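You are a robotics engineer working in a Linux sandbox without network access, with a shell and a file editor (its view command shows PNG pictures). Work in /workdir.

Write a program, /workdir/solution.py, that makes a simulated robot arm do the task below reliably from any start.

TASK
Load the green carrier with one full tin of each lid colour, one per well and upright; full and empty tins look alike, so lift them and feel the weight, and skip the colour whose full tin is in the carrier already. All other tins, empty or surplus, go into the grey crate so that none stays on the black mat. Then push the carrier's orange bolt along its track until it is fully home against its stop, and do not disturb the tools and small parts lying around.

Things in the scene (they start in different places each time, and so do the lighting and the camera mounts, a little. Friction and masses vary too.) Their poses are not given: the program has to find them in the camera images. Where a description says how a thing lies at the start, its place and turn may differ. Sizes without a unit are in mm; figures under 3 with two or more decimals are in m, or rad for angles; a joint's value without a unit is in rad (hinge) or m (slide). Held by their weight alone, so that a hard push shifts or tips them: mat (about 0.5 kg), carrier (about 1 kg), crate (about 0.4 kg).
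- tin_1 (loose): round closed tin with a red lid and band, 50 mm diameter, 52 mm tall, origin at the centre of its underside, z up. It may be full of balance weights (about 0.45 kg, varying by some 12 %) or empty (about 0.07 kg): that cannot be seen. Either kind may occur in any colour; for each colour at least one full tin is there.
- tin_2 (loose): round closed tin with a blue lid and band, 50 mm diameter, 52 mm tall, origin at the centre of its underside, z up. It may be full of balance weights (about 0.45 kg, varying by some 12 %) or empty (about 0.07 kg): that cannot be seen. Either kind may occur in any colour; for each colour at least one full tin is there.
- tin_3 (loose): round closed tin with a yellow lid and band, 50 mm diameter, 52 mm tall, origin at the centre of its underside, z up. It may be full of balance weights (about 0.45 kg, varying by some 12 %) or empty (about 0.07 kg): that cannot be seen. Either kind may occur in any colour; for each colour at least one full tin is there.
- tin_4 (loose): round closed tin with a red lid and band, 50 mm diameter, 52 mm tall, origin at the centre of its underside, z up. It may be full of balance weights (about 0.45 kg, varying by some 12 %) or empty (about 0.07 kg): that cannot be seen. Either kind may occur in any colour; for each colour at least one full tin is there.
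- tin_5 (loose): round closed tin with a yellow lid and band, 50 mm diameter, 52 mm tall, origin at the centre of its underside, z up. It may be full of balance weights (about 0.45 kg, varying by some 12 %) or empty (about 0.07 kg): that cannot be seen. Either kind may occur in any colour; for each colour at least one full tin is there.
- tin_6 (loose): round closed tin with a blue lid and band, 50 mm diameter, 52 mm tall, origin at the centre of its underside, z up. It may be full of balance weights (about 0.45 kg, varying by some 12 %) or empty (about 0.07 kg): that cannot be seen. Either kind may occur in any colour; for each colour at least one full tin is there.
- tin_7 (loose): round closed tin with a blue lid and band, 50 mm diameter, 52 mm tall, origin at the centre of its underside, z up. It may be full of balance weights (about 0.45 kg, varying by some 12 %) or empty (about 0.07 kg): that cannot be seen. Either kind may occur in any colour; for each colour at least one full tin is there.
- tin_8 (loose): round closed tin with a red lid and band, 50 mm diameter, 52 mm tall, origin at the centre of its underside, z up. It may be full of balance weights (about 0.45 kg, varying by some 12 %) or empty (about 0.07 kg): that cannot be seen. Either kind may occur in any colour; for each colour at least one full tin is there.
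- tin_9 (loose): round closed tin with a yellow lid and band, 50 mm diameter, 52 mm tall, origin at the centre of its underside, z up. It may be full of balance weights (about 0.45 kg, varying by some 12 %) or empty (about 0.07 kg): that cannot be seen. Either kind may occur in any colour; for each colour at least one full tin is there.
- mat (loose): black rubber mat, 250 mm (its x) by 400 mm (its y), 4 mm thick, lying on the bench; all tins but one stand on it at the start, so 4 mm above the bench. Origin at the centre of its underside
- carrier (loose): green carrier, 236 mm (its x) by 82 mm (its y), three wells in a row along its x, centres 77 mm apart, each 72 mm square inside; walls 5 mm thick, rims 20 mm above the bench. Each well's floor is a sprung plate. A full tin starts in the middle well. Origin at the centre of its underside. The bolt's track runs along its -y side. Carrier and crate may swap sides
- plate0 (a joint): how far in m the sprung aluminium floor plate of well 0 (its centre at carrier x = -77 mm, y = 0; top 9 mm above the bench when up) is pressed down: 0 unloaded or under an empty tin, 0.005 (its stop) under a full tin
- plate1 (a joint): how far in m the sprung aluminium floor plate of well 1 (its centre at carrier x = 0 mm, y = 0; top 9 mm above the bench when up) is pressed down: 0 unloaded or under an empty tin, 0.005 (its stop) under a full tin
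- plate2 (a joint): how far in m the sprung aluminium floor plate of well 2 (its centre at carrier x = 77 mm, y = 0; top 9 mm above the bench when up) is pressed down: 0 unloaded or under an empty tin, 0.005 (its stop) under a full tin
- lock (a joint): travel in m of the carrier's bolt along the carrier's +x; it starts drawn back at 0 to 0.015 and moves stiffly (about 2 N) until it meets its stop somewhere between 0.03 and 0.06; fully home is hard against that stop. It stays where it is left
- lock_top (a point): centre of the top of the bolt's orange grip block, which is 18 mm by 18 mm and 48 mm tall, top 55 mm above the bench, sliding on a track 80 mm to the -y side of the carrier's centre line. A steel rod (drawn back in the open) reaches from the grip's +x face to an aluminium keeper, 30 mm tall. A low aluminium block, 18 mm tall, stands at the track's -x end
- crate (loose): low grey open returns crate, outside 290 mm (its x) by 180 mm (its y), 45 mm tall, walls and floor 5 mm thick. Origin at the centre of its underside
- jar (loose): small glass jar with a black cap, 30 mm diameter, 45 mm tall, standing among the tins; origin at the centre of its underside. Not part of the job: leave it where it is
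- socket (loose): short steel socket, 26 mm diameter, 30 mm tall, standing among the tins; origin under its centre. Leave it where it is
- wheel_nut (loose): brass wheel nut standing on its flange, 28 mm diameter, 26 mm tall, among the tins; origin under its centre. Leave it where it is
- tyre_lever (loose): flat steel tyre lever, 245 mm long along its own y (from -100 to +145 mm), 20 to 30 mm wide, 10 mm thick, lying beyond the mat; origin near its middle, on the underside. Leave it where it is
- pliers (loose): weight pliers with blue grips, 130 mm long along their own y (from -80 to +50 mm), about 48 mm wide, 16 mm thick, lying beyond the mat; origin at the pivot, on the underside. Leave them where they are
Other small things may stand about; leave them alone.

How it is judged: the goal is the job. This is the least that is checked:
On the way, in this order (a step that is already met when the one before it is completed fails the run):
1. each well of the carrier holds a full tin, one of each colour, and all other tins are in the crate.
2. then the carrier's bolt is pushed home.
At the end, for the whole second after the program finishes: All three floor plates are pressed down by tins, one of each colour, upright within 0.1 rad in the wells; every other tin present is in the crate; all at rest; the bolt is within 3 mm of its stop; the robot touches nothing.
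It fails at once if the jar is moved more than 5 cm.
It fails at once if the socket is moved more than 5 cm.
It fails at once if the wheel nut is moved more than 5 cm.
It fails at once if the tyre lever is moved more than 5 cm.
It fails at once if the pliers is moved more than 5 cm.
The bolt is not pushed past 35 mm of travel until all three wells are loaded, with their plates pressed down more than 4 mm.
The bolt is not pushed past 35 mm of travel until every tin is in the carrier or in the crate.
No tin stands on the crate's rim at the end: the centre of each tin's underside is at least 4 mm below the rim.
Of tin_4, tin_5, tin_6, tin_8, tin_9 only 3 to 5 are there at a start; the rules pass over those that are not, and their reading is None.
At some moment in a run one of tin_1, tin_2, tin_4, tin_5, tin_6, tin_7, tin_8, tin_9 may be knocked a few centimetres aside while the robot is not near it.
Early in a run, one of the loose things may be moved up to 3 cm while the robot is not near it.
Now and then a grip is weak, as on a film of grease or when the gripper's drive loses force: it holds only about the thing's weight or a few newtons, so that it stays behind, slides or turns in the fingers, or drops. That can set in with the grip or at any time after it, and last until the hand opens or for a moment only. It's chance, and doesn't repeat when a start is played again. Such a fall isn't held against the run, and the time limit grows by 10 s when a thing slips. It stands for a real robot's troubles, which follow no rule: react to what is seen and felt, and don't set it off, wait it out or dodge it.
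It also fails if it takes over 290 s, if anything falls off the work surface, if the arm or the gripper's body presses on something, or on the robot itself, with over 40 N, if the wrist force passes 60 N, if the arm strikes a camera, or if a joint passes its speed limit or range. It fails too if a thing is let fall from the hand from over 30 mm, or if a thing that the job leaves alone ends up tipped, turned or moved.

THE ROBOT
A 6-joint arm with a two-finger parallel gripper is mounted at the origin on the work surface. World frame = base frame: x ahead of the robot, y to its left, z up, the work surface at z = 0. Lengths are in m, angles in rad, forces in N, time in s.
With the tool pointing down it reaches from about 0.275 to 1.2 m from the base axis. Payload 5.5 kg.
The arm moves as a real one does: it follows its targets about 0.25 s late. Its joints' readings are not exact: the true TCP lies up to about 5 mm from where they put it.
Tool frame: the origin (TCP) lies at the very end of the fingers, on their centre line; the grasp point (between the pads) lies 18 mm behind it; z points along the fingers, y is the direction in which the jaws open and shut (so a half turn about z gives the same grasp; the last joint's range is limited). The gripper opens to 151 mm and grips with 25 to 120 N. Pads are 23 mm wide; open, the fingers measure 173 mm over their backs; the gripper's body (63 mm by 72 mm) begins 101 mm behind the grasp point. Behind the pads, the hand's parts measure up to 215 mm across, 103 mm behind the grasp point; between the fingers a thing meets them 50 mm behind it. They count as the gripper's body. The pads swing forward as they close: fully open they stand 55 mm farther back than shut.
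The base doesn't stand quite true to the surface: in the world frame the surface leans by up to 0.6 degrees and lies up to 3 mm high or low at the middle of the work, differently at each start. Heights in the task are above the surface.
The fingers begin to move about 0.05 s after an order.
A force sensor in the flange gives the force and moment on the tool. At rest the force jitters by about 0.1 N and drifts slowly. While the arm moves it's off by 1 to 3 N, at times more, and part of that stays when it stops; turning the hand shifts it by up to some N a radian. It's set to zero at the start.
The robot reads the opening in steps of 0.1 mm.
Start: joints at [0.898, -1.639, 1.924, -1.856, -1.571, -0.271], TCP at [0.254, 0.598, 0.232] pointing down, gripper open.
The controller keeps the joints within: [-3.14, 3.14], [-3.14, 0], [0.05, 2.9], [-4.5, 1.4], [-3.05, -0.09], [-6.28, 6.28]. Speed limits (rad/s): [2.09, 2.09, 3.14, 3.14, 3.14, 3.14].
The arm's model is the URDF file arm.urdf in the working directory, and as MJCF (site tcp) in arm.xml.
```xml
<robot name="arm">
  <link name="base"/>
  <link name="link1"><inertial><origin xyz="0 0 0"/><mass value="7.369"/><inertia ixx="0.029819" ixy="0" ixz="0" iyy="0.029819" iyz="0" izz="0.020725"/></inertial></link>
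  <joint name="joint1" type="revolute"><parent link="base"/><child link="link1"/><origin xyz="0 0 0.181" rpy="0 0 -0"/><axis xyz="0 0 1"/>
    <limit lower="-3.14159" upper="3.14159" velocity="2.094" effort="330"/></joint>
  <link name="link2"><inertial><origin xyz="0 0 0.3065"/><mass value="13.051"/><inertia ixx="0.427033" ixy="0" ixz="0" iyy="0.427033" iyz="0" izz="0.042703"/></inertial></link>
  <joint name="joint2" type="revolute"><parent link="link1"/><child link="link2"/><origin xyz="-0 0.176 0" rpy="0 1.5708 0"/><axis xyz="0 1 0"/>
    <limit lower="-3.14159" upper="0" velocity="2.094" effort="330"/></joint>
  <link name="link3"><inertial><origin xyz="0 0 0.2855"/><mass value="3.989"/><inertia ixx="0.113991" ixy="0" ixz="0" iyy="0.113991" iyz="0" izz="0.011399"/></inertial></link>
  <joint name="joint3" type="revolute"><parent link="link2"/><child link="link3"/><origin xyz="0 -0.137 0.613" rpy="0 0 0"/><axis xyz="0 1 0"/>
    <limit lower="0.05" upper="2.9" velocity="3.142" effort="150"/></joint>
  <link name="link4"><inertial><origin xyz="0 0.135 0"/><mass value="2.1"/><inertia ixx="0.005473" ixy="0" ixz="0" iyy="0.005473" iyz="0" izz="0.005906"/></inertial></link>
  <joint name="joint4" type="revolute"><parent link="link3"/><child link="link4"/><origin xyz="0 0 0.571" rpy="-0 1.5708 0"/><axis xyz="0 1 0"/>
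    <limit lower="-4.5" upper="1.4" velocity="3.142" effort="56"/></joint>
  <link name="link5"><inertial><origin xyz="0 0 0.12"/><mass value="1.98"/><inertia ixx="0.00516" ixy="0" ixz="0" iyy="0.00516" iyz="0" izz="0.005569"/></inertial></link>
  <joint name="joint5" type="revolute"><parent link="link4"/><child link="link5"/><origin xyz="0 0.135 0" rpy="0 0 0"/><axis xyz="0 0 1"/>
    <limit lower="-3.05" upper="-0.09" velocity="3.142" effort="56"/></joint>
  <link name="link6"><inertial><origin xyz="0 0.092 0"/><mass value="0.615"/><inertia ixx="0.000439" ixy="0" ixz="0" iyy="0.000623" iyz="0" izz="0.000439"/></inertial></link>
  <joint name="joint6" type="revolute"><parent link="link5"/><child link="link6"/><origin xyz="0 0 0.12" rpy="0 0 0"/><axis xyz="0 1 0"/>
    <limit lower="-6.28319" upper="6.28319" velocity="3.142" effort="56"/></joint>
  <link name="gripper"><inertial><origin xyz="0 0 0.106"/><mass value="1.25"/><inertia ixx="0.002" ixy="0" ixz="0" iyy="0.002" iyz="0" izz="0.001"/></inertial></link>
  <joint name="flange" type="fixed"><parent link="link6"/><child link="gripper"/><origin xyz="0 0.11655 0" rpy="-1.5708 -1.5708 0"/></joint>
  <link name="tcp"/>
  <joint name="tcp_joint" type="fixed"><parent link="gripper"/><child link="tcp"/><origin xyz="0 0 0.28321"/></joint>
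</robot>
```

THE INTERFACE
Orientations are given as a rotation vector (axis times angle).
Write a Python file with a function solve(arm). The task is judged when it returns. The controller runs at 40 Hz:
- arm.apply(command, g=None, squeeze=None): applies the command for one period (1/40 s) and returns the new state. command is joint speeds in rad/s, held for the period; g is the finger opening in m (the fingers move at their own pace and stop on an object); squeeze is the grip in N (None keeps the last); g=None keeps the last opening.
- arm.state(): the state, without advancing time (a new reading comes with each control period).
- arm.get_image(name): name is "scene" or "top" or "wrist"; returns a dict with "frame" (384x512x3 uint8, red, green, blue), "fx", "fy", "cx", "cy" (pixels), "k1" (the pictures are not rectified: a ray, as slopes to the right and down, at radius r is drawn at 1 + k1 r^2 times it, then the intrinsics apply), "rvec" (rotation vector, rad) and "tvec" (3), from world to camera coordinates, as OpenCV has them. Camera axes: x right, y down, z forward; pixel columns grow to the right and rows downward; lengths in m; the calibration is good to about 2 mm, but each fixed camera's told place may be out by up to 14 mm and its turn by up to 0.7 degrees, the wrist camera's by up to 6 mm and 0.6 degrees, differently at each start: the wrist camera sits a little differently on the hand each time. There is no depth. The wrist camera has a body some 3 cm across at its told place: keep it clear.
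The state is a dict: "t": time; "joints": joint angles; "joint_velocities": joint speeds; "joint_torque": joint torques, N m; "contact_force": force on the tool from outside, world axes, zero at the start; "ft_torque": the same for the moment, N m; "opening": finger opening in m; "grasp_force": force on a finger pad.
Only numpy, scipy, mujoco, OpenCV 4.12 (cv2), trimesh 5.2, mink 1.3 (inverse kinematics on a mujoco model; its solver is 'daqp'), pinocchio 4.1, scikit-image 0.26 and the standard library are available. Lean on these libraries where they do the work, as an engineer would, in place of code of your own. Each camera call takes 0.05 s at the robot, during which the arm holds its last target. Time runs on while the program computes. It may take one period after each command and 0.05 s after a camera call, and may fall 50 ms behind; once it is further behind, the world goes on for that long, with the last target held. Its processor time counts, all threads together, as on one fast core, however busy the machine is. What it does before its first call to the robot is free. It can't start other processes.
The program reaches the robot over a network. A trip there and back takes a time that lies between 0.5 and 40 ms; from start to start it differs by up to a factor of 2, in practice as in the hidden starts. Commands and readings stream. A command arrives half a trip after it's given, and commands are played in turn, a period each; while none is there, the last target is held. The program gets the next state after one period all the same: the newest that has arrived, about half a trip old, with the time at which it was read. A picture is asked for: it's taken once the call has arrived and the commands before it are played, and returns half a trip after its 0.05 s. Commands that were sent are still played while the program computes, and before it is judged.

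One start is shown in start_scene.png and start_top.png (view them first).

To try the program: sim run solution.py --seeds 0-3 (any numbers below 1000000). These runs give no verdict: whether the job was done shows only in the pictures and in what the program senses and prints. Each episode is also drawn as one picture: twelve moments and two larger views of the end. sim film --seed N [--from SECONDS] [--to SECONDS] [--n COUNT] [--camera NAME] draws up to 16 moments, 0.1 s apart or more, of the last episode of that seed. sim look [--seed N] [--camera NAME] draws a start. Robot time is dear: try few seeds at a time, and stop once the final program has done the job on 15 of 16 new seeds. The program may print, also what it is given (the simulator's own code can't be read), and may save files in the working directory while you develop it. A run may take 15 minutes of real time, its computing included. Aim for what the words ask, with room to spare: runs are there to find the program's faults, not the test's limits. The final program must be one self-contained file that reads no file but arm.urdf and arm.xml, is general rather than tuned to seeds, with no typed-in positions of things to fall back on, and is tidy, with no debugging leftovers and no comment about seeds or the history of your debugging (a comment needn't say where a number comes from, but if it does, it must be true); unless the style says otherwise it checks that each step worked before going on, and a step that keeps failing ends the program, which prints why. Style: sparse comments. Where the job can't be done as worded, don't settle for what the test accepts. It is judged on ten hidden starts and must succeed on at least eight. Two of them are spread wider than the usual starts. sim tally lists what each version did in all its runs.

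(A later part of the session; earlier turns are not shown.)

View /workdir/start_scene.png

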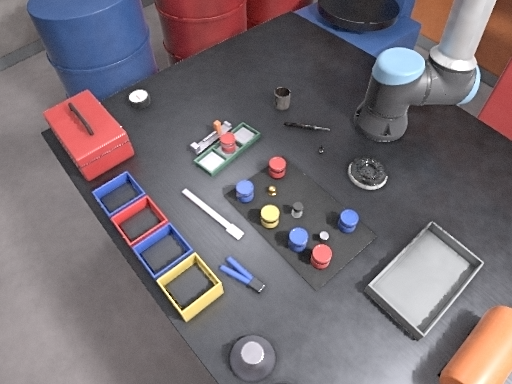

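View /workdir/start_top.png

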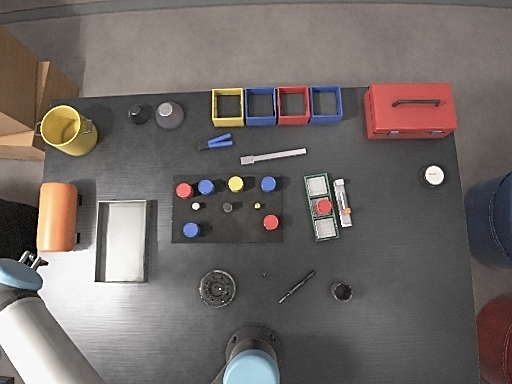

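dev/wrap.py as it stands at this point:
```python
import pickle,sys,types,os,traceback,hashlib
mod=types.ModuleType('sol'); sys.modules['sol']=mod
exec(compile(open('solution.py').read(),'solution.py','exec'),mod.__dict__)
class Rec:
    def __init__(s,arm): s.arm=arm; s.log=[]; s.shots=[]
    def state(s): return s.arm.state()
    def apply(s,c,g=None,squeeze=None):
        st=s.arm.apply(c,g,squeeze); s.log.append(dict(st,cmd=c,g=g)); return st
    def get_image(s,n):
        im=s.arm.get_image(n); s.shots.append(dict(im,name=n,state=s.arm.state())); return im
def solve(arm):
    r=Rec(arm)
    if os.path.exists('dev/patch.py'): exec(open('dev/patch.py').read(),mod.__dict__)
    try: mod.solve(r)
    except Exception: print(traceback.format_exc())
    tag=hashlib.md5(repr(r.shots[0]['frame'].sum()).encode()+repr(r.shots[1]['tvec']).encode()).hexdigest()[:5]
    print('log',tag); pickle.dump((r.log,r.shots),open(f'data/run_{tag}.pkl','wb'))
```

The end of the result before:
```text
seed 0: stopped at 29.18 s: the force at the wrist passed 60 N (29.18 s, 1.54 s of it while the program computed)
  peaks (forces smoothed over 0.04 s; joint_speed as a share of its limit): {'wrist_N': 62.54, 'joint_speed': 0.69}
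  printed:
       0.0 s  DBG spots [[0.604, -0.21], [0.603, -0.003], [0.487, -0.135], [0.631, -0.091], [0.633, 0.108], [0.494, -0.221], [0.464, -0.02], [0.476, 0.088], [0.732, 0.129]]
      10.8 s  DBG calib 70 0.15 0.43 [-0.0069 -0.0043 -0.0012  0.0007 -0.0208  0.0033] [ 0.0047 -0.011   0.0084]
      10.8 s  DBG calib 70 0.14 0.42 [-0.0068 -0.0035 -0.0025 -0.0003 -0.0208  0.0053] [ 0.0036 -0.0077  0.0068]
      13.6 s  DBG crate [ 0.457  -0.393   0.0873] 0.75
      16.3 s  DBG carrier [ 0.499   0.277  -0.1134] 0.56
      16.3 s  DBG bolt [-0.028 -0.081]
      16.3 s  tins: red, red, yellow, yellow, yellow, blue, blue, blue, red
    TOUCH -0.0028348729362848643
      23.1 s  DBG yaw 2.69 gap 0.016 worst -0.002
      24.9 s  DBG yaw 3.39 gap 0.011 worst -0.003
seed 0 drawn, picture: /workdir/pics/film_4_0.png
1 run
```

```bash
cd /workdir; ls data; sim film --seed 0 --from 24 --to 29.2 --n 12 --camera wrist
```

View /workdir/pics/film_4_0.png

```text
p0.pkl
p1_33434.pkl
picture: /workdir/pics/part_0_0.png
```

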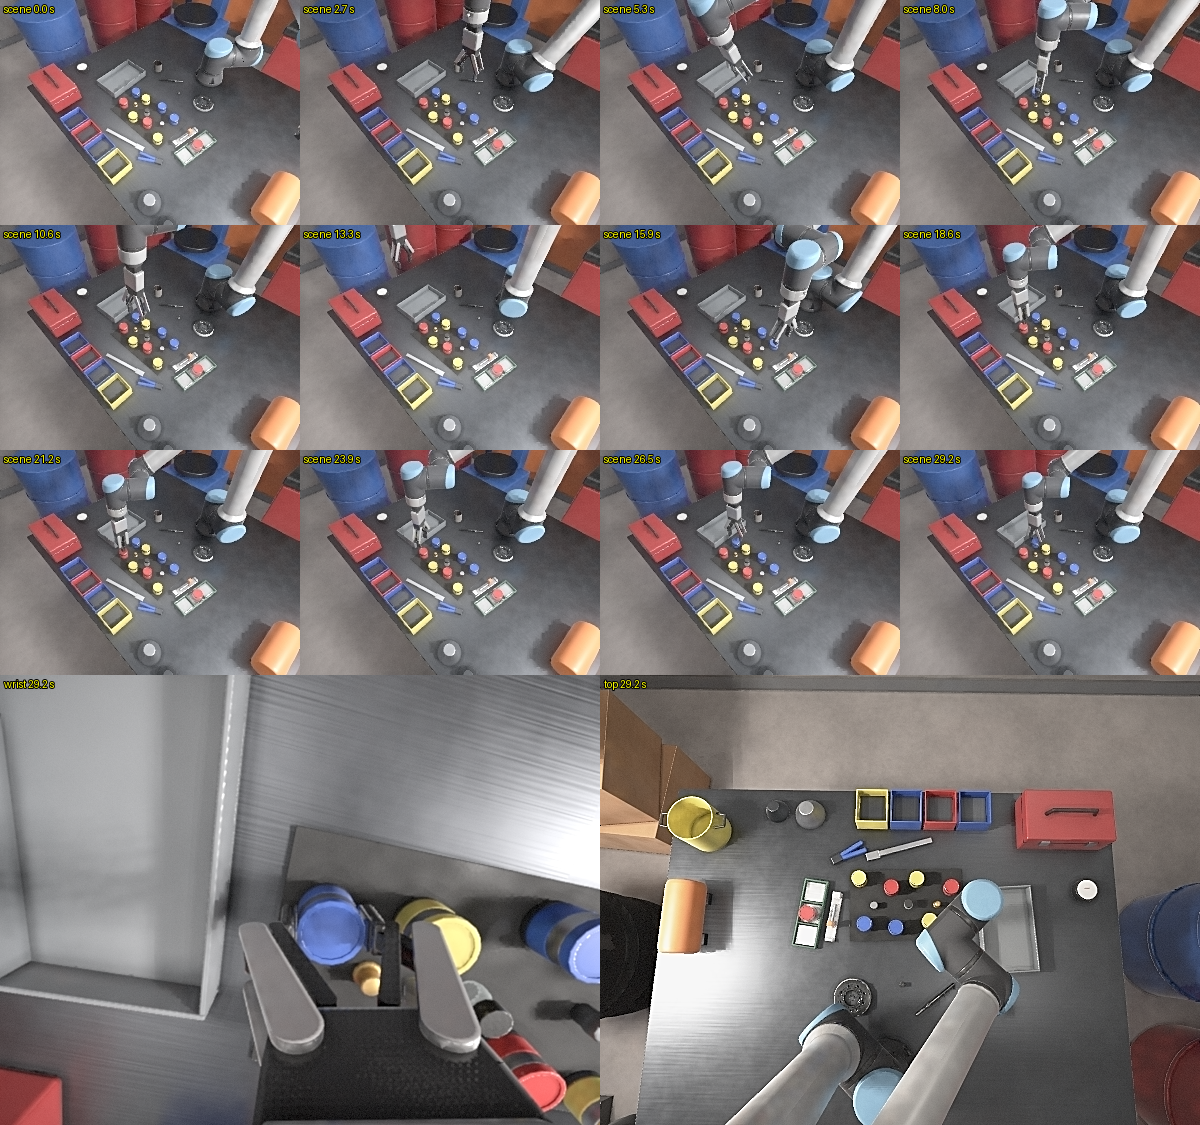

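View /workdir/pics/part_0_0.png

```bash
cd /workdir; sim film --seed 0 --from 28.6 --to 29.2 --n 6 --camera scene;  sim film --seed 0 --from 28.6 --to 29.2 --n 6 --camera wrist; ls -t pics | head -3
```

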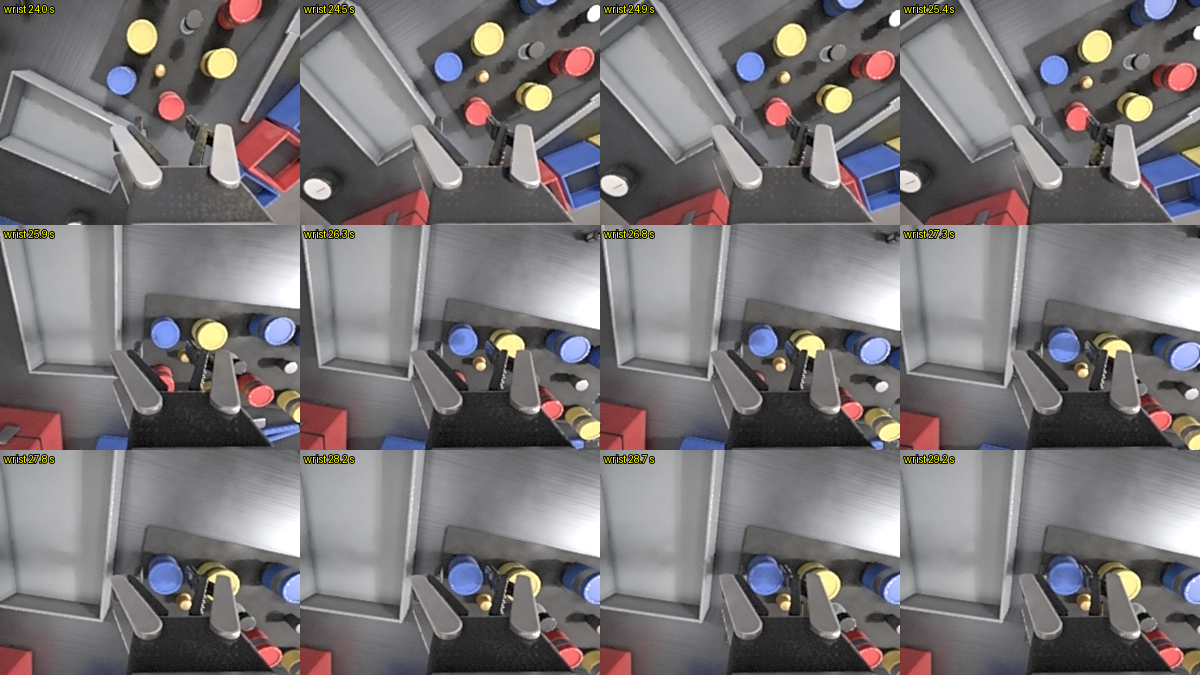

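```text
picture: /workdir/pics/part_1_0.png
picture: /workdir/pics/part_2_0.png
part_2_0.png
part_1_0.png
part_0_0.png
```

```bash
cd /workdir; cat > dev/wrap.py <<'E'
import pickle,sys,types,os,traceback,hashlib
mod=types.ModuleType('sol'); sys.modules['sol']=mod
exec(compile(open('solution.py').read(),'solution.py','exec'),mod.__dict__)
class Rec:
    def __init__(s,arm):
        s.arm=arm; tag=os.urandom(2).hex(); print('log',tag); s.f=open(f'data/run_{tag}.pkl','wb',buffering=0)
    def state(s): return s.arm.state()
    def apply(s,c,g=None,squeeze=None):
        st=s.arm.apply(c,g,squeeze); s.f.write(pickle.dumps(dict(st,cmd=c,g=g))); return st
    def get_image(s,n):
        im=s.arm.get_image(n); s.f.write(pickle.dumps(dict(im,name=n,state=s.arm.state()))); return im
def solve(arm):
    r=Rec(arm)
    if os.path.exists('dev/patch.py'): exec(open('dev/patch.py').read(),mod.__dict__)
    try: mod.solve(r)
    except Exception: print(traceback.format_exc())
E
cat > dev/lib.py <<'E'
import pickle,sys,numpy as np,cv2,mujoco
sys.path.insert(0,'/workdir')
np.set_printoptions(precision=4,suppress=True,linewidth=180)
m=mujoco.MjModel.from_xml_path('/workdir/arm.xml'); d=mujoco.MjData(m)
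def fk(q):
    d.qpos[:]=q; mujoco.mj_kinematics(m,d); return d.site_xpos[0].copy(), d.site_xmat[0].reshape(3,3).copy()
def load(tag):
    log=[];shots=[]
    with open(f'/workdir/data/run_{tag}.pkl','rb') as f:
        while True:
            try: x=pickle.load(f)
            except Exception: break
            (shots if 'frame' in x else log).append(x)
    return log,shots
def trace(log,a,b,k=1):
    for l in [l for l in log if a<=l['t']<=b][::k]:
        print('%.2f'%l['t'],(fk(l['joints'])[0]*1000).round(2),l['contact_force'].round(1),'op %.1f gf %.1f'%(l['opening']*1000,l['grasp_force']),l['g'],'cmd %.3f'%abs(l['cmd']).max())
def sheet(ims,path,cols=3):
    ims=list(ims)
    while len(ims)%cols: ims.append(ims[0]*0)
    cv2.imwrite(path,np.vstack([np.hstack(ims[i:i+cols]) for i in range(0,len(ims),cols)]))
def frames(shots):
    out=[]
    for i,s in enumerate(shots):
        im=s['frame'][...,::-1].copy(); cv2.putText(im,'%.1f'%s['state']['t'],(5,378),0,.6,(0,255,255),2); out.append(im)
    return out
E
cat > dev/patch.py <<'E'
_s=Job.survey
def survey(self):
    _s(self)
    r=self.robot
    for t in self.loose()[:1]:
        r.fingers(0); y=r.pose[3]
        r.move(self.pose(t.xy,LID_H+.03,y)); r.move(self.pose(t.xy,LID_H+.01,y))
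        c=r.probe((0,0,-1),.02,.008,2.5)
        print('TOUCH',r.state['t'],c[2]-self.calib.point(t.xy,LID_H)[2])
        r.move(self.pose(t.xy,TRAVEL_H,y))
Job.survey=survey
_p=Job.pick
def pick(self,t):
    _p(self,t); raise Failure('end')
Job.pick=pick
E
sim run dev/wrap.py --seeds 0; python - <<'E'
import sys,glob,os;sys.path.insert(0,'dev')
from lib import *
log,shots=load(sorted(glob.glob('data/run_*'),key=os.path.getmtime)[-1][9:13])
trace(log,20.8,22.2);print();trace(log,27.8,31)
E
```

```text
seed 0: ran (31.96 s, 1.34 s of it while the program computed)
  peaks (forces smoothed over 0.04 s; joint_speed as a share of its limit): {'wrist_N': 15.54, 'joint_speed': 0.69}
  printed:
    log 1e2a
       0.0 s  DBG spots [[0.604, -0.21], [0.603, -0.003], [0.487, -0.135], [0.631, -0.091], [0.633, 0.108], [0.494, -0.221], [0.464, -0.02], [0.476, 0.088], [0.732, 0.129]]
      10.7 s  DBG calib 70 0.15 0.44 [-0.0068 -0.0043 -0.0012  0.0006 -0.0207  0.0033] [ 0.0047 -0.0109  0.0085]
      10.7 s  DBG calib 70 0.14 0.41 [-0.0068 -0.0035 -0.0025 -0.0003 -0.0207  0.0055] [ 0.0037 -0.0076  0.0069]
      13.4 s  DBG crate [ 0.457  -0.393   0.0873] 0.75
      16.1 s  DBG carrier [ 0.499   0.277  -0.1134] 0.56
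      16.1 s  DBG bolt [-0.028 -0.081]
      16.1 s  tins: red, red, red, yellow, yellow, yellow, blue, blue, blue
    TOUCH 21.775 -0.0028303267203750246
      22.9 s  DBG yaw 2.69 gap 0.016 worst -0.002
      24.7 s  DBG yaw 3.74 gap 0.006 worst -0.003
      30.6 s  blue tin weighs 5.1 N  DBG [-0.0255  0.025 ] [-0.025  0.025]
    stopped: end
seed 0 drawn, picture: /workdir/pics/film_5_0.png
1 run
20.80 [ 597.09 -204.84   63.15] [-1.5  0.   0.2] op 0.0 gf 0.0 0 cmd 0.017
20.82 [ 597.09 -204.84   62.95] [-1.8  0.   0.3] op 0.0 gf 0.0 0 cmd 0.017
20.85 [ 597.09 -204.83   62.75] [-1.6  0.   0.6] op 0.0 gf 0.0 0 cmd 0.017
20.88 [ 597.09 -204.83   62.55] [-1.4 -0.1  0.2] op -0.0 gf 0.0 0 cmd 0.017
20.90 [ 597.09 -204.84   62.35] [-1.6  0.1 -0.1] op 0.0 gf 0.0 0 cmd 0.017
20.93 [ 597.1  -204.84   62.16] [-2.   0.1 -0.2] op 0.0 gf 0.0 0 cmd 0.017
20.95 [ 597.09 -204.84   61.95] [-1.9  0.2  0.2] op 0.0 gf 0.0 0 cmd 0.017
20.98 [ 597.09 -204.84   61.75] [-1.4  0.  -0.1] op -0.0 gf 0.0 0 cmd 0.017
21.00 [ 597.09 -204.84   61.56] [-2.   0.1  0.2] op 0.0 gf 0.0 0 cmd 0.017
21.02 [ 597.09 -204.84   61.36] [-1.9  0.4  0.2] op 0.0 gf 0.0 0 cmd 0.017
21.05 [ 597.09 -204.83   61.15] [-1.9  0.2  0.2] op 0.0 gf 0.0 0 cmd 0.017
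21.07 [ 597.09 -204.84   60.95] [-1.4  0.1  0. ] op 0.0 gf 0.0 0 cmd 0.017
21.10 [ 597.09 -204.84   60.76] [-1.6  0.3  0.4] op -0.0 gf 0.0 0 cmd 0.017
21.12 [ 597.09 -204.84   60.56] [-1.6  0.3  0.3] op -0.0 gf 0.0 0 cmd 0.017
21.15 [ 597.09 -204.83   60.36] [-1.5  0.4  0.2] op 0.0 gf 0.0 0 cmd 0.017
21.18 [ 597.1  -204.84   60.16] [-1.8  0.1  0.3] op 0.0 gf 0.0 0 cmd 0.017
21.20 [ 597.09 -204.84   59.96] [-1.7  0.3  0.5] op 0.0 gf 0.0 0 cmd 0.017
21.23 [ 597.09 -204.83   59.76] [-1.2 -0.   0.3] op -0.0 gf 0.0 0 cmd 0.017
21.25 [ 597.09 -204.84   59.56] [-1.4  0.2  0.3] op -0.0 gf 0.0 0 cmd 0.017
21.27 [ 597.09 -204.84   59.36] [-1.6  0.5  0.5] op -0.0 gf 0.0 0 cmd 0.017
21.30 [ 597.1  -204.84   59.16] [-1.8  0.8  0.1] op 0.0 gf 0.0 0 cmd 0.017
21.32 [ 597.09 -204.83   58.95] [-1.7  0.2  0.1] op -0.0 gf 0.0 0 cmd 0.017
21.35 [ 597.09 -204.84   58.76] [-1.8  0.2  0.4] op 0.0 gf 0.0 0 cmd 0.017
21.38 [ 597.09 -204.84   58.56] [-1.9  0.3  0.6] op 0.0 gf 0.0 0 cmd 0.017
21.40 [ 597.09 -204.84   58.35] [-1.6  0.7  0.3] op 0.0 gf 0.0 0 cmd 0.017
21.43 [ 597.09 -204.84   58.16] [-1.5  0.7  0.3] op -0.0 gf 0.0 0 cmd 0.017
21.45 [ 597.1  -204.83   57.96] [-1.6  0.3  0.3] op -0.0 gf 0.0 0 cmd 0.017
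21.48 [ 597.09 -204.84   57.76] [-1.8  0.4  0.3] op -0.0 gf 0.0 0 cmd 0.017
21.50 [ 597.09 -204.84   57.56] [-1.8  0.5 -0.1] op -0.0 gf 0.0 0 cmd 0.017
21.52 [ 597.09 -204.84   57.35] [-1.9  0.8  0.1] op -0.0 gf 0.0 0 cmd 0.017
21.55 [ 597.09 -204.84   57.16] [-2.2  0.8  0.2] op 0.0 gf 0.0 0 cmd 0.017
21.57 [ 597.09 -204.84   56.96] [-1.7  0.7  0. ] op -0.0 gf 0.0 0 cmd 0.017
21.60 [ 597.09 -204.83   56.76] [-1.4  0.4  0.2] op 0.0 gf 0.0 0 cmd 0.017
21.62 [ 597.09 -204.84   56.56] [-1.6  0.4 -0. ] op -0.0 gf 0.0 0 cmd 0.017
21.65 [ 597.09 -204.83   56.36] [-1.6  0.8 -0. ] op 0.0 gf 0.0 0 cmd 0.017
21.68 [ 597.1  -204.84   56.16] [-1.7  0.4 -0.2] op 0.0 gf 0.0 0 cmd 0.017
21.70 [ 597.09 -204.84   55.96] [-1.9  0.2 -0.1] op 0.0 gf 0.0 0 cmd 0.017
21.73 [ 597.09 -204.84   55.76] [-1.6  0.4  0.4] op 0.0 gf 0.1 0 cmd 0.017
21.75 [ 597.12 -204.85   55.59] [-3.8  2.6  8.4] op 0.0 gf 4.5 0 cmd 0.017
21.77 [ 597.23 -204.9    55.55] [-5.7  3.7 12.8] op 0.0 gf 6.4 0 cmd 0.166
21.80 [ 597.31 -204.94   55.53] [-6.9  4.6 16.2] op 0.0 gf 8.1 0 cmd 0.000
21.82 [ 597.36 -204.96   55.55] [-6.9  4.5 15.8] op 0.0 gf 7.9 0 cmd 0.000
21.85 [ 597.38 -204.97   55.58] [-6.8  4.4 14.7] op 0.0 gf 7.2 0 cmd 0.010
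21.88 [ 597.38 -204.96   55.6 ] [-6.6  3.9 12.9] op 0.0 gf 6.5 0 cmd 0.031
21.90 [ 597.37 -204.95   55.62] [-6.   3.7 11.5] op 0.0 gf 5.7 0 cmd 0.062
21.93 [ 597.34 -204.94   55.65] [-5.1  3.1  9.2] op 0.0 gf 4.5 0 cmd 0.104
21.95 [ 597.3  -204.92   55.7 ] [-3.9  2.1  5.4] op 0.0 gf 2.7 0 cmd 0.145
21.98 [ 597.2  -204.86   55.78] [-2.4  1.   1.1] op 0.0 gf 0.6 0 cmd 0.186
22.00 [ 597.13 -204.83   55.96] [-1.8  0.6 -0.3] op 0.0 gf 0.0 0 cmd 0.227
22.02 [ 597.07 -204.81   56.33] [-1.7  0.6 -0.6] op 0.0 gf 0.0 0 cmd 0.258
22.05 [ 597.02 -204.78   56.92] [-1.8  0.4 -0.6] op 0.0 gf 0.0 0 cmd 0.278
22.07 [ 596.98 -204.76   57.76] [-1.6 -0.  -0.5] op 0.0 gf 0.0 0 cmd 0.288
22.10 [ 596.95 -204.74   58.86] [-1.7 -0.2 -0.3] op 0.0 gf 0.0 0 cmd 0.287
22.12 [ 596.94 -204.74   60.23] [-1.7 -0.3 -0.9] op 0.0 gf 0.0 0 cmd 0.286
22.15 [ 596.94 -204.74   61.86] [-1.7  0.4 -1.8] op -0.0 gf 0.0 0 cmd 0.286
22.18 [ 596.96 -204.75   63.73] [-1.8  0.2 -1.4] op -0.0 gf 0.0 0 cmd 0.275
22.20 [ 596.98 -204.77   65.82] [-1.8  0.5 -1.6] op -0.0 gf 0.0 0 cmd 0.254

27.81 [ 485.97 -217.08   26.94] [-4.7 -9.1  0.3] op 68.0 gf 0.0 0.068 cmd 0.000
27.83 [ 485.97 -217.08   26.66] [-5.3 -8.9 -0. ] op 68.0 gf 0.0 0.068 cmd 0.000
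27.86 [ 485.97 -217.09   26.43] [-5.1 -9.3  0.1] op 68.0 gf 0.0 0.068 cmd 0.000
27.88 [ 485.97 -217.09   26.23] [-5.1 -9.2 -0.1] op 68.0 gf 0.0 0.068 cmd 0.000
27.91 [ 485.98 -217.09   26.06] [-4.7 -9.5 -0. ] op 68.0 gf 0.0 0.068 cmd 0.000
27.93 [ 485.98 -217.09   25.92] [-5.4 -9.4  0.1] op 68.0 gf 0.0 0.068 cmd 0.000
27.96 [ 485.98 -217.1    25.8 ] [-5.1 -9.2 -0.1] op 68.0 gf 0.0 0.068 cmd 0.000
27.98 [ 485.98 -217.1    25.7 ] [-5.3 -9.3  0.1] op 68.0 gf 0.0 0.068 cmd 0.000
28.01 [ 485.99 -217.1    25.62] [-5.1 -9.4  0.1] op 68.0 gf 0.0 0.068 cmd 0.000
28.03 [ 485.99 -217.1    25.55] [-5.  -9.   0.5] op 68.0 gf 0.0 0.068 cmd 0.000
28.06 [ 485.99 -217.1    25.5 ] [-4.8 -9.2  0.4] op 68.0 gf 0.0 0.068 cmd 0.000
28.08 [ 485.99 -217.1    25.44] [-4.7 -9.2  0.2] op 68.0 gf 0.0 0.068 cmd 0.000
28.11 [ 485.99 -217.11   25.41] [-5.1 -9.2  0. ] op 68.0 gf 0.0 0.068 cmd 0.000
28.13 [ 485.99 -217.11   25.37] [-5.2 -8.9  0.3] op 68.0 gf 0.0 0.068 cmd 0.000
28.16 [ 485.99 -217.11   25.34] [-5.  -9.1  0.1] op 68.0 gf 0.0 0.068 cmd 0.000
28.18 [ 486.   -217.11   25.32] [-5.1 -9.1  0.2] op 68.0 gf 0.0 0.068 cmd 0.000
28.21 [ 486.   -217.11   25.3 ] [-5.  -8.9  0.1] op 68.0 gf 0.0 0.068 cmd 0.000
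28.23 [ 486.   -217.11   25.28] [-5.1 -9.2  0. ] op 68.0 gf 0.0 0.068 cmd 0.000
28.26 [ 486.   -217.11   25.27] [-5.3 -8.9 -0.1] op 68.0 gf 0.0 0.0 cmd 0.000
28.28 [ 486.   -217.11   25.26] [-5.3 -9.   0.3] op 68.0 gf 0.0 0.0 cmd 0.000
28.31 [ 486.   -217.11   25.25] [-5.1 -9.2  0. ] op 65.4 gf 0.0 0.0 cmd 0.000
28.33 [ 486.   -217.11   25.24] [-5. -9. -0.] op 61.6 gf 0.0 0.0 cmd 0.000
28.36 [ 486.   -217.11   25.24] [-4.9 -9.   0.2] op 57.7 gf 0.0 0.0 cmd 0.000
28.38 [ 486.   -217.11   25.23] [-5.  -9.2  0.1] op 53.7 gf 0.0 0.0 cmd 0.000
28.41 [ 486.   -217.11   25.22] [-5.6 -9.2  5.8] op 49.8 gf 5.2 0.0 cmd 0.000
28.43 [ 486.14 -217.26   25.44] [-9.5 -5.5 12.3] op 49.0 gf 24.6 0.0 cmd 0.000
28.46 [ 486.12 -217.23   25.46] [-8.5 -6.5  8.9] op 49.0 gf 24.4 0.0 cmd 0.000
28.48 [ 486.12 -217.23   25.47] [-8.  -7.   8.7] op 49.0 gf 24.4 0.0 cmd 0.000
28.51 [ 486.12 -217.23   25.47] [-8.  -7.   8.5] op 49.0 gf 24.4 0.0 cmd 0.000
28.58 [ 486.12 -217.23   25.47] [-7.9 -6.8  8.5] op 49.0 gf 24.5 0.0 cmd 0.000
28.61 [ 486.12 -217.23   25.47] [-8.1 -6.9  8.6] op 49.0 gf 24.5 0.0 cmd 0.000
28.63 [ 486.12 -217.23   25.47] [-7.9 -7.   8.6] op 49.0 gf 24.5 0.0 cmd 0.000
28.66 [ 486.12 -217.23   25.47] [-7.9 -7.1  8.6] op 49.0 gf 24.5 0.0 cmd 0.008
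28.68 [ 486.12 -217.23   25.47] [-8.1 -6.9  8.5] op 49.0 gf 24.5 0.0 cmd 0.015
28.71 [ 486.12 -217.23   25.47] [-7.9 -7.   8.1] op 49.0 gf 24.5 0.0 cmd 0.024
28.73 [ 486.12 -217.22   25.48] [-7.6 -7.1  7.5] op 49.0 gf 24.6 0.0 cmd 0.037
28.76 [ 486.11 -217.22   25.5 ] [-7.1 -7.5  6.4] op 49.0 gf 24.8 0.0 cmd 0.051
28.78 [ 486.1  -217.21   25.53] [-6.3 -8.2  4.1] op 49.0 gf 25.2 0.0 cmd 0.068
28.81 [ 486.09 -217.19   25.58] [-5.  -9.1  0.8] op 48.9 gf 25.7 0.0 cmd 0.085
28.83 [ 486.05 -217.16   25.65] [ -4.  -10.3  -3.5] op 48.9 gf 26.4 0.0 cmd 0.102
28.86 [ 485.91 -217.03   25.71] [-5.2 -8.9 -4.8] op 48.9 gf 26.6 0.0 cmd 0.119
28.88 [ 485.78 -216.91   25.83] [-5.5 -9.3 -5. ] op 48.9 gf 26.6 0.0 cmd 0.136
28.91 [ 485.68 -216.82   26.1 ] [-5.2 -9.1 -5.1] op 48.9 gf 26.6 0.0 cmd 0.153
28.93 [ 485.63 -216.77   26.5 ] [-4.7 -8.9 -5.1] op 48.9 gf 26.6 0.0 cmd 0.169
28.96 [ 485.6  -216.74   27.04] [-4.9 -8.8 -4.8] op 48.9 gf 26.6 0.0 cmd 0.183
28.98 [ 485.59 -216.73   27.71] [-4.5 -9.1 -5.3] op 48.9 gf 26.6 0.0 cmd 0.195
29.01 [ 485.58 -216.73   28.52] [-4.3 -9.1 -4.9] op 48.9 gf 26.6 0.0 cmd 0.204
29.03 [ 485.58 -216.72   29.46] [-4.9 -8.8 -5.2] op 48.9 gf 26.6 0.0 cmd 0.211
29.06 [ 485.58 -216.73   30.53] [-4.8 -8.8 -4.8] op 48.9 gf 26.6 0.0 cmd 0.215
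29.08 [ 485.58 -216.73   31.73] [-4.8 -9.  -5.1] op 48.9 gf 26.6 0.0 cmd 0.217
29.11 [ 485.59 -216.74   33.06] [-4.5 -8.9 -4.9] op 48.9 gf 26.6 0.0 cmd 0.216
29.13 [ 485.6  -216.75   34.51] [-4.  -9.3 -5.1] op 48.9 gf 26.6 0.0 cmd 0.216
29.16 [ 485.62 -216.76   36.06] [-3.7 -9.9 -4.9] op 48.9 gf 26.6 0.0 cmd 0.215
29.18 [ 485.63 -216.77   37.72] [-4.8 -9.7 -5.5] op 48.9 gf 26.6 0.0 cmd 0.215
29.21 [ 485.65 -216.79   39.46] [ -4.8 -10.3  -5.3] op 48.9 gf 26.6 0.0 cmd 0.214
29.23 [ 485.67 -216.81   41.27] [ -4.8 -10.4  -6. ] op 48.9 gf 26.6 0.0 cmd 0.213
29.26 [ 485.69 -216.82   43.15] [-5.3 -9.5 -5. ] op 48.9 gf 26.6 0.0 cmd 0.213
29.28 [ 485.71 -216.84   45.09] [-5.9 -9.7 -5.5] op 48.9 gf 26.6 0.0 cmd 0.212
29.31 [ 485.72 -216.86   47.08] [-5.9 -9.5 -4.3] op 48.9 gf 26.6 0.0 cmd 0.212
29.33 [ 485.74 -216.87   49.1 ] [-4.5 -8.9 -4. ] op 48.9 gf 26.6 0.0 cmd 0.211
29.36 [ 485.75 -216.88   51.16] [-5.2 -9.6 -4.6] op 48.9 gf 26.6 0.0 cmd 0.211
29.38 [ 485.77 -216.89   53.26] [-5.1 -9.5 -4.8] op 48.9 gf 26.6 0.0 cmd 0.210
29.41 [ 485.78 -216.9    55.37] [ -5.4 -10.   -4. ] op 48.9 gf 26.6 0.0 cmd 0.209
29.43 [ 485.79 -216.91   57.51] [-4.9 -9.4 -4. ] op 48.9 gf 26.6 0.0 cmd 0.209
29.46 [ 485.8  -216.92   59.67] [-5.3 -8.7 -4.8] op 48.9 gf 26.6 0.0 cmd 0.208
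29.48 [ 485.8  -216.93   61.84] [-4.5 -8.6 -5.3] op 48.9 gf 26.6 0.0 cmd 0.204
29.51 [ 485.81 -216.94   64.02] [-5.5 -8.1 -5.4] op 48.9 gf 26.6 0.0 cmd 0.199
29.53 [ 485.82 -216.94   66.21] [-5.3 -7.5 -6.3] op 48.9 gf 26.6 0.0 cmd 0.191
29.56 [ 485.83 -216.95   68.41] [-5.  -8.6 -5.8] op 48.9 gf 26.6 0.0 cmd 0.181
29.58 [ 485.83 -216.95   70.6 ] [-5.7 -8.5 -5.1] op 48.9 gf 26.6 0.0 cmd 0.169
29.61 [ 485.84 -216.96   72.79] [-5.4 -7.8 -6. ] op 48.9 gf 26.6 0.0 cmd 0.154
29.63 [ 485.85 -216.97   74.95] [-5.3 -8.8 -6.4] op 48.9 gf 26.6 0.0 cmd 0.138
29.66 [ 485.86 -216.97   77.08] [-4.5 -9.1 -5.5] op 48.9 gf 26.6 0.0 cmd 0.122
29.68 [ 485.86 -216.98   79.16] [-5.3 -8.9 -5.7] op 48.9 gf 26.6 0.0 cmd 0.106
29.71 [ 485.87 -216.99   81.19] [-4.5 -9.  -5.8] op 48.9 gf 26.6 0.0 cmd 0.091
29.73 [ 485.88 -216.99   83.13] [-5.2 -8.7 -5. ] op 48.9 gf 26.6 0.0 cmd 0.075
29.76 [ 485.88 -217.     84.99] [-5.2 -8.  -3.9] op 48.9 gf 26.6 0.0 cmd 0.059
29.78 [ 485.89 -217.     86.75] [-5.3 -7.8 -3.9] op 48.9 gf 26.6 0.0 cmd 0.044
29.81 [ 485.89 -217.     88.4 ] [-5.  -8.  -4.4] op 48.9 gf 26.6 0.0 cmd 0.031
29.83 [ 485.89 -217.     89.93] [-4.6 -8.5 -4.7] op 48.9 gf 26.6 0.0 cmd 0.020
29.86 [ 485.89 -217.     91.34] [-4.6 -8.5 -4.6] op 48.9 gf 26.6 0.0 cmd 0.012
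29.88 [ 485.88 -216.99   92.61] [-4.6 -9.1 -4.8] op 48.9 gf 26.6 0.0 cmd 0.006
29.91 [ 485.88 -216.99   93.76] [-4.4 -8.7 -5.3] op 48.9 gf 26.6 0.0 cmd 0.000
29.93 [ 485.87 -216.98   94.77] [-4.7 -8.6 -4.6] op 48.9 gf 26.6 0.0 cmd 0.000
29.96 [ 485.86 -216.97   95.66] [-4.6 -8.5 -4.8] op 48.9 gf 26.6 0.0 cmd 0.000
29.98 [ 485.85 -216.96   96.43] [-4.3 -8.6 -4.7] op 48.9 gf 26.6 0.0 cmd 0.000
30.01 [ 485.83 -216.95   97.1 ] [-4.6 -9.  -4.9] op 48.9 gf 26.6 0.0 cmd 0.000
30.03 [ 485.82 -216.93   97.67] [-4.8 -9.5 -4.7] op 48.9 gf 26.6 0.0 cmd 0.000
30.06 [ 485.8  -216.92   98.15] [-4.8 -9.3 -4.5] op 48.9 gf 26.6 0.0 cmd 0.000
30.08 [ 485.79 -216.91   98.57] [-4.6 -9.3 -4.7] op 48.9 gf 26.6 0.0 cmd 0.000
30.11 [ 485.78 -216.89   98.92] [-5.  -9.5 -4.6] op 48.9 gf 26.6 0.0 cmd 0.000
30.13 [ 485.76 -216.88   99.21] [-5.1 -9.2 -4.6] op 48.9 gf 26.6 0.0 cmd 0.000
30.16 [ 485.75 -216.87   99.46] [-4.7 -9.1 -4.6] op 48.9 gf 26.6 0.0 cmd 0.000
30.18 [ 485.74 -216.87   99.67] [-4.6 -9.4 -4.3] op 48.9 gf 26.6 0.0 cmd 0.000
30.21 [ 485.73 -216.86   99.85] [-4.8 -9.4 -4.7] op 48.9 gf 26.6 0.0 cmd 0.000
30.23 [ 485.73 -216.85  100.  ] [-4.8 -9.2 -5. ] op 48.9 gf 26.6 0.0 cmd 0.000
30.26 [ 485.73 -216.85  100.13] [-4.7 -8.7 -4.9] op 48.9 gf 26.6 0.0 cmd 0.000
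30.28 [ 485.74 -216.86  100.24] [-4.6 -9.  -4.7] op 48.9 gf 26.6 0.0 cmd 0.000
30.31 [ 485.73 -216.85  100.32] [-4.6 -9.1 -4.8] op 48.9 gf 26.6 0.0 cmd 0.000
30.33 [ 485.71 -216.84  100.39] [-4.9 -9.1 -4.7] op 48.9 gf 26.6 0.0 cmd 0.000
30.36 [ 485.7  -216.83  100.45] [-4.7 -9.3 -5. ] op 48.9 gf 26.6 0.0 cmd 0.000
30.38 [ 485.7  -216.83  100.5 ] [-4.6 -9.  -5.2] op 48.9 gf 26.6 0.0 cmd 0.000
30.41 [ 485.69 -216.82  100.54] [-4.5 -9.2 -5. ] op 48.9 gf 26.6 0.0 cmd 0.000
30.43 [ 485.69 -216.82  100.58] [-4.6 -9.5 -4.9] op 48.9 gf 26.6 0.0 cmd 0.000
30.46 [ 485.69 -216.82  100.61] [-4.6 -9.2 -4.8] op 48.9 gf 26.6 0.0 cmd 0.000
30.48 [ 485.69 -216.82  100.63] [-4.6 -9.1 -4.9] op 48.9 gf 26.6 0.0 cmd 0.000
30.51 [ 485.69 -216.82  100.65] [-4.7 -9.1 -5.1] op 48.9 gf 26.6 0.0 cmd 0.000
30.53 [ 485.69 -216.82  100.67] [-4.5 -9.2 -4.7] op 48.9 gf 26.6 0.0 cmd 0.000
30.56 [ 485.69 -216.82  100.69] [-4.8 -9.2 -4.9] op 48.9 gf 26.6 0.0 cmd 0.000
30.58 [ 485.68 -216.82  100.7 ] [-4.7 -9.2 -5.1] op 48.9 gf 26.6 0.0 cmd 0.000
30.61 [ 485.68 -216.81  100.7 ] [-4.6 -9.2 -4.9] op 48.9 gf 26.6 0.0 cmd 0.000
```

View /workdir/pics/part_2_0.png

View /workdir/pics/part_1_0.png

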